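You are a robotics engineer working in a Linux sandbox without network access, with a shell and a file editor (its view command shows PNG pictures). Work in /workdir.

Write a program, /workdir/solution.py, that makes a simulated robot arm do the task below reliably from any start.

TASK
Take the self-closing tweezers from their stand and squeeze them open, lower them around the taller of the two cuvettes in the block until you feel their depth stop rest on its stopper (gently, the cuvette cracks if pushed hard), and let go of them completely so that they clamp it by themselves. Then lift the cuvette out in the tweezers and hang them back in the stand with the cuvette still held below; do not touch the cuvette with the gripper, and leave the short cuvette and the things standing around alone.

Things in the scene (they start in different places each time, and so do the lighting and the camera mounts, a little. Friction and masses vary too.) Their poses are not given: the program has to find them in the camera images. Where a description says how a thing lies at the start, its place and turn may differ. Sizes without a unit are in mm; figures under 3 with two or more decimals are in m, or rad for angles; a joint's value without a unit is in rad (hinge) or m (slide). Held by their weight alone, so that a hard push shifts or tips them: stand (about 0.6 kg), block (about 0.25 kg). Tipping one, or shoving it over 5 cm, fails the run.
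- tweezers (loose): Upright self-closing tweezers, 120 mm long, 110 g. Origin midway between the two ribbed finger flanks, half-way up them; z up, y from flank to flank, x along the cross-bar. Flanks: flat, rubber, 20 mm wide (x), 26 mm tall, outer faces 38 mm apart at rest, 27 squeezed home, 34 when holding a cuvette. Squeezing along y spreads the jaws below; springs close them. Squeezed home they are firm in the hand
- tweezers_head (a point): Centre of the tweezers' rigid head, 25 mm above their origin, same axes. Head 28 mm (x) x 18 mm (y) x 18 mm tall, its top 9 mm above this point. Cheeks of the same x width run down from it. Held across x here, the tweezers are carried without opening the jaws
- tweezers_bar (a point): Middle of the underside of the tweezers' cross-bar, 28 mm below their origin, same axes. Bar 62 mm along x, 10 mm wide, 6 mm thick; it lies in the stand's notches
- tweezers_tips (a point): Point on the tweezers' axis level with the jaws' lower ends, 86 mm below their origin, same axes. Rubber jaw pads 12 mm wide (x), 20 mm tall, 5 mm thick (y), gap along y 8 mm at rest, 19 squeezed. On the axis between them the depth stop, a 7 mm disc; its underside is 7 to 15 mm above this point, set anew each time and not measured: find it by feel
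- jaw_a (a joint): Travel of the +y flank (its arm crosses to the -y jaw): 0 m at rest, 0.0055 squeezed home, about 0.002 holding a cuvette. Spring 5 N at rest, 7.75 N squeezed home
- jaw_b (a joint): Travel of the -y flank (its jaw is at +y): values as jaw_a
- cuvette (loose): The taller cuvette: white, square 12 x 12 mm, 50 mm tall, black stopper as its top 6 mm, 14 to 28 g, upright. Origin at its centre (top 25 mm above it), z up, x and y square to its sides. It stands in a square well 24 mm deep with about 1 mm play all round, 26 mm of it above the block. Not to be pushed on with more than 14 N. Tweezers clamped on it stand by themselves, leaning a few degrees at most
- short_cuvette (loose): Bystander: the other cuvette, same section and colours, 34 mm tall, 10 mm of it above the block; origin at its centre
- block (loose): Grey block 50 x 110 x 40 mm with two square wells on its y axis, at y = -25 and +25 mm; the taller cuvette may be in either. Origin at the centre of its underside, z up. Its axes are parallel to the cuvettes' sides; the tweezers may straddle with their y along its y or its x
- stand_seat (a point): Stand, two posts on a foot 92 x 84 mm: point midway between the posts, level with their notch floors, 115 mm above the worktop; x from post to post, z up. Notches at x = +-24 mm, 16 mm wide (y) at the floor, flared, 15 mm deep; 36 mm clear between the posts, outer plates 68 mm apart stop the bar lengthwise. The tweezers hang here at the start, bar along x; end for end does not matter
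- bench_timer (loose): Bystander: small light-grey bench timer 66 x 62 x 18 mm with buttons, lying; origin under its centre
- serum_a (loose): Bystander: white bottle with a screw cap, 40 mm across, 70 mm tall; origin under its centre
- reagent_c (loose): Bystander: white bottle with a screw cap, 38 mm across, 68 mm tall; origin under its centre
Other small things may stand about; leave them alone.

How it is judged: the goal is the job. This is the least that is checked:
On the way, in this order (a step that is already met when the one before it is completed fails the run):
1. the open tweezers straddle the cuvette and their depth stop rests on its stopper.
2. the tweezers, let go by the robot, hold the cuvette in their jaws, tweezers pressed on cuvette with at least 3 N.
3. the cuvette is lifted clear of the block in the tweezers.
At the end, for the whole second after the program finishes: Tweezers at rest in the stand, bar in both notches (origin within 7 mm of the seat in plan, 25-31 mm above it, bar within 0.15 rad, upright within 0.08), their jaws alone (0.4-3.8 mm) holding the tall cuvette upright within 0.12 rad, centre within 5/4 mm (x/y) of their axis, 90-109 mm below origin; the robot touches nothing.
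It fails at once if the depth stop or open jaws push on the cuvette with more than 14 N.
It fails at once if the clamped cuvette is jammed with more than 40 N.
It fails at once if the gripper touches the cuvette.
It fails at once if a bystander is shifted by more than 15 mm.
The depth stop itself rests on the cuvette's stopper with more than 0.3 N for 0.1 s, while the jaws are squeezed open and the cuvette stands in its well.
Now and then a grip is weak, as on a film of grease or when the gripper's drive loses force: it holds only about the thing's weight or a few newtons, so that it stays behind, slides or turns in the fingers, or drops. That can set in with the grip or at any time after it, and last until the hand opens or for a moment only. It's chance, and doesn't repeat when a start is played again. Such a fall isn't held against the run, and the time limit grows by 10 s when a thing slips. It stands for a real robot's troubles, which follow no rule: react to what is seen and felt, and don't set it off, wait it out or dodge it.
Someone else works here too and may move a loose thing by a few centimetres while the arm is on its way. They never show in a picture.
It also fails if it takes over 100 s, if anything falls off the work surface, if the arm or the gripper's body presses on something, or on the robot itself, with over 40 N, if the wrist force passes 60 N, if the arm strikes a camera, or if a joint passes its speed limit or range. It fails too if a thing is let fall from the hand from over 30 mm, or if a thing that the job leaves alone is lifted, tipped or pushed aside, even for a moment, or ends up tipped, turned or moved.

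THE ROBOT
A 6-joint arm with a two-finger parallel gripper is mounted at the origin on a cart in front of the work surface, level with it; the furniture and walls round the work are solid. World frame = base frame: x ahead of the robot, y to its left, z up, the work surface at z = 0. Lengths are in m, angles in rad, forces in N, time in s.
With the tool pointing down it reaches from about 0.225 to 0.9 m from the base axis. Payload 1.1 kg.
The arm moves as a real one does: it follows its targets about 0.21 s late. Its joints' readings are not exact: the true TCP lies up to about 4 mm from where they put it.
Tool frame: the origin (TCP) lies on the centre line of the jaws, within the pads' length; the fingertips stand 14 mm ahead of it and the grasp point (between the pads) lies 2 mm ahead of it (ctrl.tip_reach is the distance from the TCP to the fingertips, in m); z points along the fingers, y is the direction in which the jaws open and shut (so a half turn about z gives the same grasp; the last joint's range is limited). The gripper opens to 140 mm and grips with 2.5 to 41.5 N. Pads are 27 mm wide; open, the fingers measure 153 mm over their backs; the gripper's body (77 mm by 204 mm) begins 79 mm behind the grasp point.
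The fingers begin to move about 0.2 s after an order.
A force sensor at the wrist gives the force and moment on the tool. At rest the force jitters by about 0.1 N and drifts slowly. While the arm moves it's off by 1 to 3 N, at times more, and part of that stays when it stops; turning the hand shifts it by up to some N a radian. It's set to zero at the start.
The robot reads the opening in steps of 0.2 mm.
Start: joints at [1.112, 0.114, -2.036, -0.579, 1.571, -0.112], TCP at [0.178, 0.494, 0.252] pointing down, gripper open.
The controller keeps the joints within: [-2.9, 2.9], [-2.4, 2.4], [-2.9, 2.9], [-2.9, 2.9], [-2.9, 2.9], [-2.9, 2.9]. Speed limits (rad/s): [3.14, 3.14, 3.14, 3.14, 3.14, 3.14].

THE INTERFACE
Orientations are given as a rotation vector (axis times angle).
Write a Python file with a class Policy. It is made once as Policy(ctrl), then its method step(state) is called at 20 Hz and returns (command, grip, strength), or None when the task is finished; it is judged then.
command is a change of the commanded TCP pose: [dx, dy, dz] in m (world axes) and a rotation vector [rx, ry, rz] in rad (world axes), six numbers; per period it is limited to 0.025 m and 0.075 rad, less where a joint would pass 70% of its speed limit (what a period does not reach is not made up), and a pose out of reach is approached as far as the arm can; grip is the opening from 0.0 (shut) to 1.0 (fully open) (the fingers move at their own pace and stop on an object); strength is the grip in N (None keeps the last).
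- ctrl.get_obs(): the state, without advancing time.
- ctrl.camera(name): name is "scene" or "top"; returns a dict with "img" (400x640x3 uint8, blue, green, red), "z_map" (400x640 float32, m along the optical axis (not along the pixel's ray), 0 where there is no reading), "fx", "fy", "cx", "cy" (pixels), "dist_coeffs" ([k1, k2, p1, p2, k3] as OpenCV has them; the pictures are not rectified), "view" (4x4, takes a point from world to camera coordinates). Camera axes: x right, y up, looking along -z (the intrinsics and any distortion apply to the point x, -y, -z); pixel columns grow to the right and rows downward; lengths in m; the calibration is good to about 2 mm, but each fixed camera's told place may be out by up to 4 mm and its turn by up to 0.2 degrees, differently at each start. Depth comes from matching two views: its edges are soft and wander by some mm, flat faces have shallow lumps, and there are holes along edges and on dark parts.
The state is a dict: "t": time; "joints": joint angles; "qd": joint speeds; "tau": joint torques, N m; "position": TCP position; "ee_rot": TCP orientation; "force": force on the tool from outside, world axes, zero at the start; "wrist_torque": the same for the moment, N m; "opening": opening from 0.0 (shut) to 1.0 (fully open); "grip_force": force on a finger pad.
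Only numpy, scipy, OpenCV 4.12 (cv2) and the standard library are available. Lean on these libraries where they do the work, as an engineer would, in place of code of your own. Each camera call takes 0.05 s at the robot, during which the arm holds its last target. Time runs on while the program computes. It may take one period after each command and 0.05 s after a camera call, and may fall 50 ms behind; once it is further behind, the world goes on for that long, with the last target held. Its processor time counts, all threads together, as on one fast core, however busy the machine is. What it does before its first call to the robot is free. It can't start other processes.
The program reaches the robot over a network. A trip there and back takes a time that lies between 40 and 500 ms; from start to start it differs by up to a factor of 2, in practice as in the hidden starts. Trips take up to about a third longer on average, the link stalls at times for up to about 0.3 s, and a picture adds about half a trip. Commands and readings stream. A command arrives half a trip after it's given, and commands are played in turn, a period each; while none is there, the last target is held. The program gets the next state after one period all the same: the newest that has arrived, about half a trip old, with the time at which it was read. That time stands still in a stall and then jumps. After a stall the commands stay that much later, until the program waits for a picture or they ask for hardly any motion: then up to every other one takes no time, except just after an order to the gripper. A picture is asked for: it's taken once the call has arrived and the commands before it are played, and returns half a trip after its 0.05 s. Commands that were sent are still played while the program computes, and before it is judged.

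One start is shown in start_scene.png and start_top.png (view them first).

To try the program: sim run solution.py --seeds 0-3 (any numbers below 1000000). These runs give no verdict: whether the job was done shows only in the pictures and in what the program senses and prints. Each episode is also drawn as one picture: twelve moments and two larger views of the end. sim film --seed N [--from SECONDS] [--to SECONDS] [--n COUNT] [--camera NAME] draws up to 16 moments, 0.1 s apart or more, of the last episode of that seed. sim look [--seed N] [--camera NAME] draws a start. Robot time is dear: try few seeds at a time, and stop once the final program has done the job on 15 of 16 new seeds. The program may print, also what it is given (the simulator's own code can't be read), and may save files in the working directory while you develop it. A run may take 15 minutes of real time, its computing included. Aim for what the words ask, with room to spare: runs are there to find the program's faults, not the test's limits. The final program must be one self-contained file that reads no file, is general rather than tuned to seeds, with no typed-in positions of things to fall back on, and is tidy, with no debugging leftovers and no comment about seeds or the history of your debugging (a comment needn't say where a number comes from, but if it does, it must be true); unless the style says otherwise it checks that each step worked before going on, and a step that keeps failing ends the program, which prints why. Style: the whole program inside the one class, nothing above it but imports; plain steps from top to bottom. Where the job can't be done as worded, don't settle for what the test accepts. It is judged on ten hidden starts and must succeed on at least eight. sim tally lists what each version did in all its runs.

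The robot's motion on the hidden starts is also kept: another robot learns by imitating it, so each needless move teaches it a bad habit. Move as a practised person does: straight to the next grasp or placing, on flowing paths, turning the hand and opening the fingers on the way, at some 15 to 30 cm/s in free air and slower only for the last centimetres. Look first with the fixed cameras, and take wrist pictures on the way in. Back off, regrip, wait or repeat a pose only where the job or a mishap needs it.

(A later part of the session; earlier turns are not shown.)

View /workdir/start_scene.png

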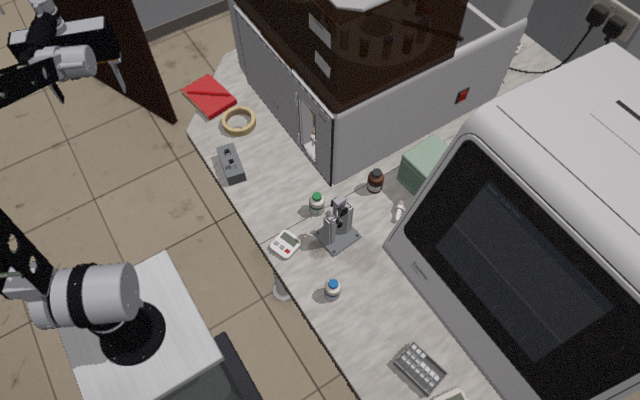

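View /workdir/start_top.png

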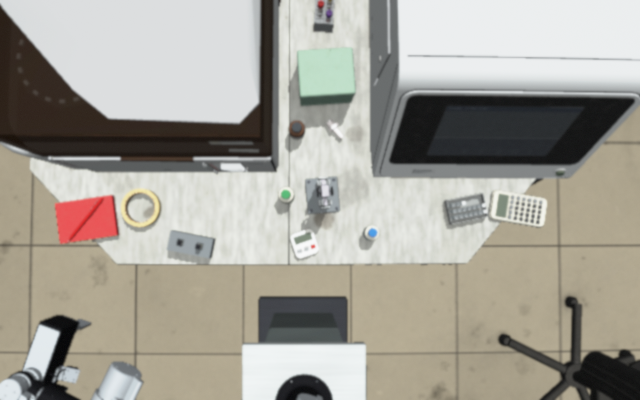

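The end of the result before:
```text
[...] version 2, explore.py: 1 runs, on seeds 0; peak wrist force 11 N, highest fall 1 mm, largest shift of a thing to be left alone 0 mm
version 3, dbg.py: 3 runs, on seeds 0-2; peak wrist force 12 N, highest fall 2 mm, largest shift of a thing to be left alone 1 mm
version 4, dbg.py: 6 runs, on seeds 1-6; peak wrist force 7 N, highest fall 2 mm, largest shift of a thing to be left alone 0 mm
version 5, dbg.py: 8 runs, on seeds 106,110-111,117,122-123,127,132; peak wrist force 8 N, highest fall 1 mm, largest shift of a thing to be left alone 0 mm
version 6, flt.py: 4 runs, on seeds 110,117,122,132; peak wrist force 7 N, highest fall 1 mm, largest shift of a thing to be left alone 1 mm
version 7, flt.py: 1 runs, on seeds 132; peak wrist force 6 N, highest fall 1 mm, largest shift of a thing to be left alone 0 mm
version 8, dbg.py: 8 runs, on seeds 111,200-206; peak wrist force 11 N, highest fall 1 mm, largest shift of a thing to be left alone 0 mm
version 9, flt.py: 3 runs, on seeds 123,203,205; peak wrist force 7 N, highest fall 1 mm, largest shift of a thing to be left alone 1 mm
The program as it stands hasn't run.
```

```bash
cd /workdir && sed -n 275,470p solution.py
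```

```bash
cd /workdir && time sim run solution.py --seeds 300-303
```

```text
                    ((0.105, self.CAREFUL), (0.022 + self.doubt, self.CAREFUL), (0.004 + self.doubt, self.SLOW))]
            touched = ((yield from self.move(*legs, width=self.opening()))
                       and (yield from self.feel_down(self.raised(self.seat, -0.008 - self.doubt))))
            if self.empty_handed() or touched and self.tweezers()[2, 3] < self.HANG_Z + 0.006 + self.doubt:
                break
            print("The bar did not come to rest in the notches; lifting to look again.")
            self.slipped = True
        else:
            raise self.Failed("the bar does not go down into the notches")

        self.gap = self.CLEAR_GAP
        yield from self.wait(0.25)
        yield from self.move((self.raised(self.grasp(self.seat, 0.0), 0.075), self.CAREFUL))
        scene = yield from self.look("stand", hand_too=False)
        self.see_hanging(scene, model)
        return scene

    def put_back(self):
        """After a slip, hang up the tweezers if they are still in the hand, so as to grip them afresh."""
        yield from self.wait(self.lag)
        if self.empty_handed():
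            print("The tweezers slipped from the fingers; going back for them.")
            return
        print("The fingers lost their hold on the flanks; hanging the tweezers up to grip them again.")
        travel = np.clip(500 * (0.038 - self.opening()), 0, 5.5)
        if self.holds(self.HEAD_WIDTH):
            self.hold, travel = np.linalg.inv(self.grasp(np.eye(4), self.HEAD_GRASP)), 0
        self.slipped = True
        yield from self.travel(self.viewpoint(self.raised(self.seat, self.OVER_STAND)))
        yield from self.hang_up(self.tweezers_model(travel), [])

    # ---------------------------------------------------------------- checks by sight

    def look(self, site, hand_too=True):
        """Take pictures at rest, measure where the hand really is, and return the scene picture."""
        yield from self.wait(0.35 if hand_too else 0.2)
        top = self.picture("top") if hand_too else None
        scene = self.shifted(self.picture("scene"), self.scene_shift[site])
        self.state = self.ctrl.get_obs()
        if hand_too:
            self.target, self.rest_force = self.reported(), self.state["force"]
            hand = self.hand()
            hand, _ = self.fit([top], hand, self.HOUSING, [(hand, self.WRIST)],
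                               [(self.X * .002, 7), (self.Y * .002, 7)], spacing=8)
            hand, score = self.fit([top, scene], hand, self.HOUSING, [(hand, self.WRIST)],
                                   [(self.X * .0015, 1), (self.Y * .0015, 1), (self.Z * .0015, 6)], spacing=5)
            if score < 0.2:
                raise self.Failed("the cameras do not show the hand where the arm puts it")
            error = hand[:3, 3] - self.target[:3, 3]
            # Once the tweezers have been held, heights are counted from their seat.
            self.arm_error = np.r_[error[:2], error[2] if self.hold is None else self.arm_error[2]]
        return scene

    def stand_moved(self, scene, tweezers):
        seat = self.track("stand", scene, self.seat, self.STAND + tweezers)
        if self.distance(seat, self.seat) < 0.006:
            return False
        print("The stand has been moved.")
        self.seat = self.centre(scene, seat, tweezers, self.STAND, [self.hand_body()])[0] if tweezers else seat
        return True

    def block_moved(self, scene, others):
        block = self.track("block", scene, self.block, self.BLOCK + self.TALL + self.SHORT)
        if self.distance(block, self.block) < 0.003:
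            return False
        print("The block has been moved.")
        self.block = self.centre(scene, block, self.TALL + self.SHORT, self.BLOCK, others)[0]
        return True

    def see_hanging(self, scene, model):
        """The pose of the tweezers, which must be hanging in the notches."""
        tweezers, score = self.centre(scene, self.seat, model, self.STAND, [self.hand_body()])
        if score < 0.12:
            raise self.Failed("the tweezers are not hanging in the stand")
        return tweezers

    def see_hold(self, scene, model, nearby):
        """Correct how the tweezers sit in the fingers: a little aside, or slid and turned.

        To one camera a short slide looks like a shift toward it. So a shift is believed only
        up to a limit, and a slide that is merely possible makes the next descent start to feel earlier.
        """
        self.hold[1, 3] = 0.0
        expected = self.tweezers()
        others = [self.hand_body(), nearby]
        aside, aside_score = self.fit([scene], expected, model, others, [(self.X * .001, 3), (self.Y * .001, 2)])
        swing = self.PITCH + self.X * self.hold[2, 3]
        slid, slid_score = self.fit([scene], expected, model, others,
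                                    [(self.X * .002, 4), (self.Z * .003, 7), (swing * .03, 10)])
        if max(aside_score, slid_score) < 0.12:
            raise self.Failed("the tweezers are not to be seen in the hand")
        sunk = expected[2, 3] - slid[2, 3]
        if slid_score > aside_score + (-0.02 if self.slipped and abs(sunk) > 0.004 else 0.05):
            print("The tweezers have shifted in the fingers.")
            self.hold, self.doubt = np.linalg.inv(self.hand()) @ slid, 0.004
        else:
            shift = np.clip(0.9 * (np.linalg.inv(expected) @ aside)[:3, 3], -self.TRUSTED_SHIFT, self.TRUSTED_SHIFT)
            self.hold, self.doubt = self.hold @ self.pose(shift), max(sunk - 0.004, 0.003 * self.slipped)

    def cuvette_in_block(self, scene):
        """Whether the tall cuvette's place looks more like its stopper than like an empty well."""
        scene = self.shifted(scene, self.scene_shift["block"] - self.scene_shift["stand"])
        full, empty = (self.fit([scene], self.block, model, [(self.block, self.BLOCK)],
                                [(self.X * .0007, 0), (self.Y * .0007, 0)])[1] for model in (self.TALL, self.WELL))
        return full > max(empty + 0.1, 0.3)

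    # ---------------------------------------------------------------- checks by feel

    def grip(self, width):
        """Close the fingers; true if they hold something this wide firmly. A weak grip is renewed."""
        for attempt in range(self.TRIES):
            if attempt:
                print("The grip is weak; opening and closing again.")
                yield from self.let_go(self.LOOSE_GAP)
            self.gap = 0.0
            for _ in range(round((self.lag + 0.9) / self.DT)):
                yield np.zeros(6)
                firm = self.state["grip_force"] > 0.7 * self.GRIP_FORCE
                if firm and self.holds(width):
                    return True
            if firm or self.empty_handed():
                break
        return False

    def feel_down(self, lowest):
        """Creep down until something bears the tweezers, then take the load off.

        False if they get to the pose lowest untouched. The target never leads the last
        reading by more than LEAD, which bounds the force however late the readings are.
        """
        floor = self.hand_for(lowest)[2, 3] - self.arm_error[2]
        for _ in range(round((self.lag + 0.2) / self.DT)):
            if self.history[-1][0] > self.target[2, 3] + self.LEAD:
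                yield np.zeros(6)
        first = len(self.history) - 1
        while self.history[-1][0] > floor + 0.0005 and not self.empty_handed():
            heights, forces = np.array(self.history[first:]).T
            free, rise = (np.median(forces[:-2]), 0.9) if len(forces) > 4 else (self.rest_force[2], 3.0)
            stalled = len(heights) > 30 and heights[-30] - heights[-1] < 0.0003
            if stalled or forces[-2:].min() > free + rise:
                touch = len(self.history) - 2
                # Friction in the joints keeps the load on unless the target first goes past the contact.
                yield self.command(self.at_height(self.target, heights[-1] + 0.001))
                yield from self.wait(0.25)
                yield self.command(self.at_height(self.target, heights[-1]))
                yield from self.wait(self.lag - 0.2)
                peak = np.median(sorted(force for _, force in self.history[touch:])[-3:])
                if stalled or peak > free + 1.6:
                    return True
                first = len(self.history) - 1
            height = max(self.history[-1][0] - self.LEAD, self.target[2, 3] - self.CREEP * self.DT, floor)
            yield self.command(self.at_height(self.target, min(height, self.target[2, 3])))
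        return False

    def straddle_depth(self):
        """How far the jaws' ends are below the top of the tall cuvette."""
        return self.STOPPER_Z + self.TIPS - self.tweezers()[2, 3]

    def opening(self):
        return self.state["opening"] * self.STROKE

    def holds(self, width):
        return abs(self.opening() - width) < 0.002

    def empty_handed(self):
        return self.opening() < 0.008

    # ---------------------------------------------------------------- motion

    def travel(self, goal, clear=0.0, width=None):
        """Up to the goal's height or to clear, across, and down onto the goal."""
        here = self.pose(self.arm_error) @ self.target
        height = max(here[2, 3], goal[2, 3], clear)
        return (yield from self.move((self.at_height(here, height), self.CAREFUL),
                                     (self.at_height(goal, max((height + goal[2, 3]) / 2, clear - 0.03)), self.FAST),
                                     (goal, self.CAREFUL), width=width))

    def move(self, *legs, width=None):
        """Run through (pose, speed) legs with rounded corners. False if a hold of this width is lost."""
        points, times = [self.vector(self.target)], [0.0]
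        for goal, speed in legs:
            points.append(self.vector(goal) - np.r_[self.arm_error, 0, 0, 0])
            change = points[-1] - points[-2]
            times.append(times[-1] + max(np.linalg.norm(change[:3]) / speed,
                                         np.linalg.norm(change[3:]) / self.TURN_RATE, 0.001))
        window = np.hanning(13)[1:-1]
        clock = self.DT * np.arange(1 - len(window), times[-1] / self.DT + len(window))
        path = np.transpose([np.convolve(np.interp(clock, times, axis), window / window.sum(), "valid")
                             for axis in np.transpose(points)])
        for last, point in zip(path, path[1:]):
            if width and not self.holds(width):
                for braking in last + np.outer((0.8, 1.4, 1.8, 2.0), point - last):
                    yield self.command(self.pose(braking[:3], braking[3:]))
                return False
            yield self.command(self.pose(point[:3], point[3:]))
        return True
```

```text
seed 300: ran (31.19 s, 0.95 s of it while the program computed)
  peaks (forces smoothed over 0.04 s; joint_speed as a share of its limit): {'wrist_N': 7.39, 'joint_speed': 0.26}
  printed:
    Done: the tweezers hang in the stand and hold the tall cuvette.
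seed 301: ran (33.78 s, 1.1 s of it while the program computed)
  peaks (forces smoothed over 0.04 s; joint_speed as a share of its limit): {'wrist_N': 6.76, 'joint_speed': 0.29}
  printed:
    Done: the tweezers hang in the stand and hold the tall cuvette.
seed 302: ran (29.96 s, 1.18 s of it while the program computed)
  peaks (forces smoothed over 0.04 s; joint_speed as a share of its limit): {'wrist_N': 6.17, 'joint_speed': 0.24}
  printed:
    Done: the tweezers hang in the stand and hold the tall cuvette.
seed 303: ran (32.68 s, 1.03 s of it while the program computed)
  peaks (forces smoothed over 0.04 s; joint_speed as a share of its limit): {'wrist_N': 6.98, 'joint_speed': 0.23}
  printed:
    Done: the tweezers hang in the stand and hold the tall cuvette.
seed 300 drawn, picture: /workdir/pics/film_44_300.png
seed 301 drawn, picture: /workdir/pics/film_44_301.png
seed 302 drawn, picture: /workdir/pics/film_44_302.png
seed 303 drawn, picture: /workdir/pics/film_44_303.png
4 run

real	0m40.020s
user	0m0.028s
sys	0m0.004s
```

View /workdir/pics/film_44_300.png

View /workdir/pics/film_44_301.png

View /workdir/pics/film_44_302.png

View /workdir/pics/film_44_303.png

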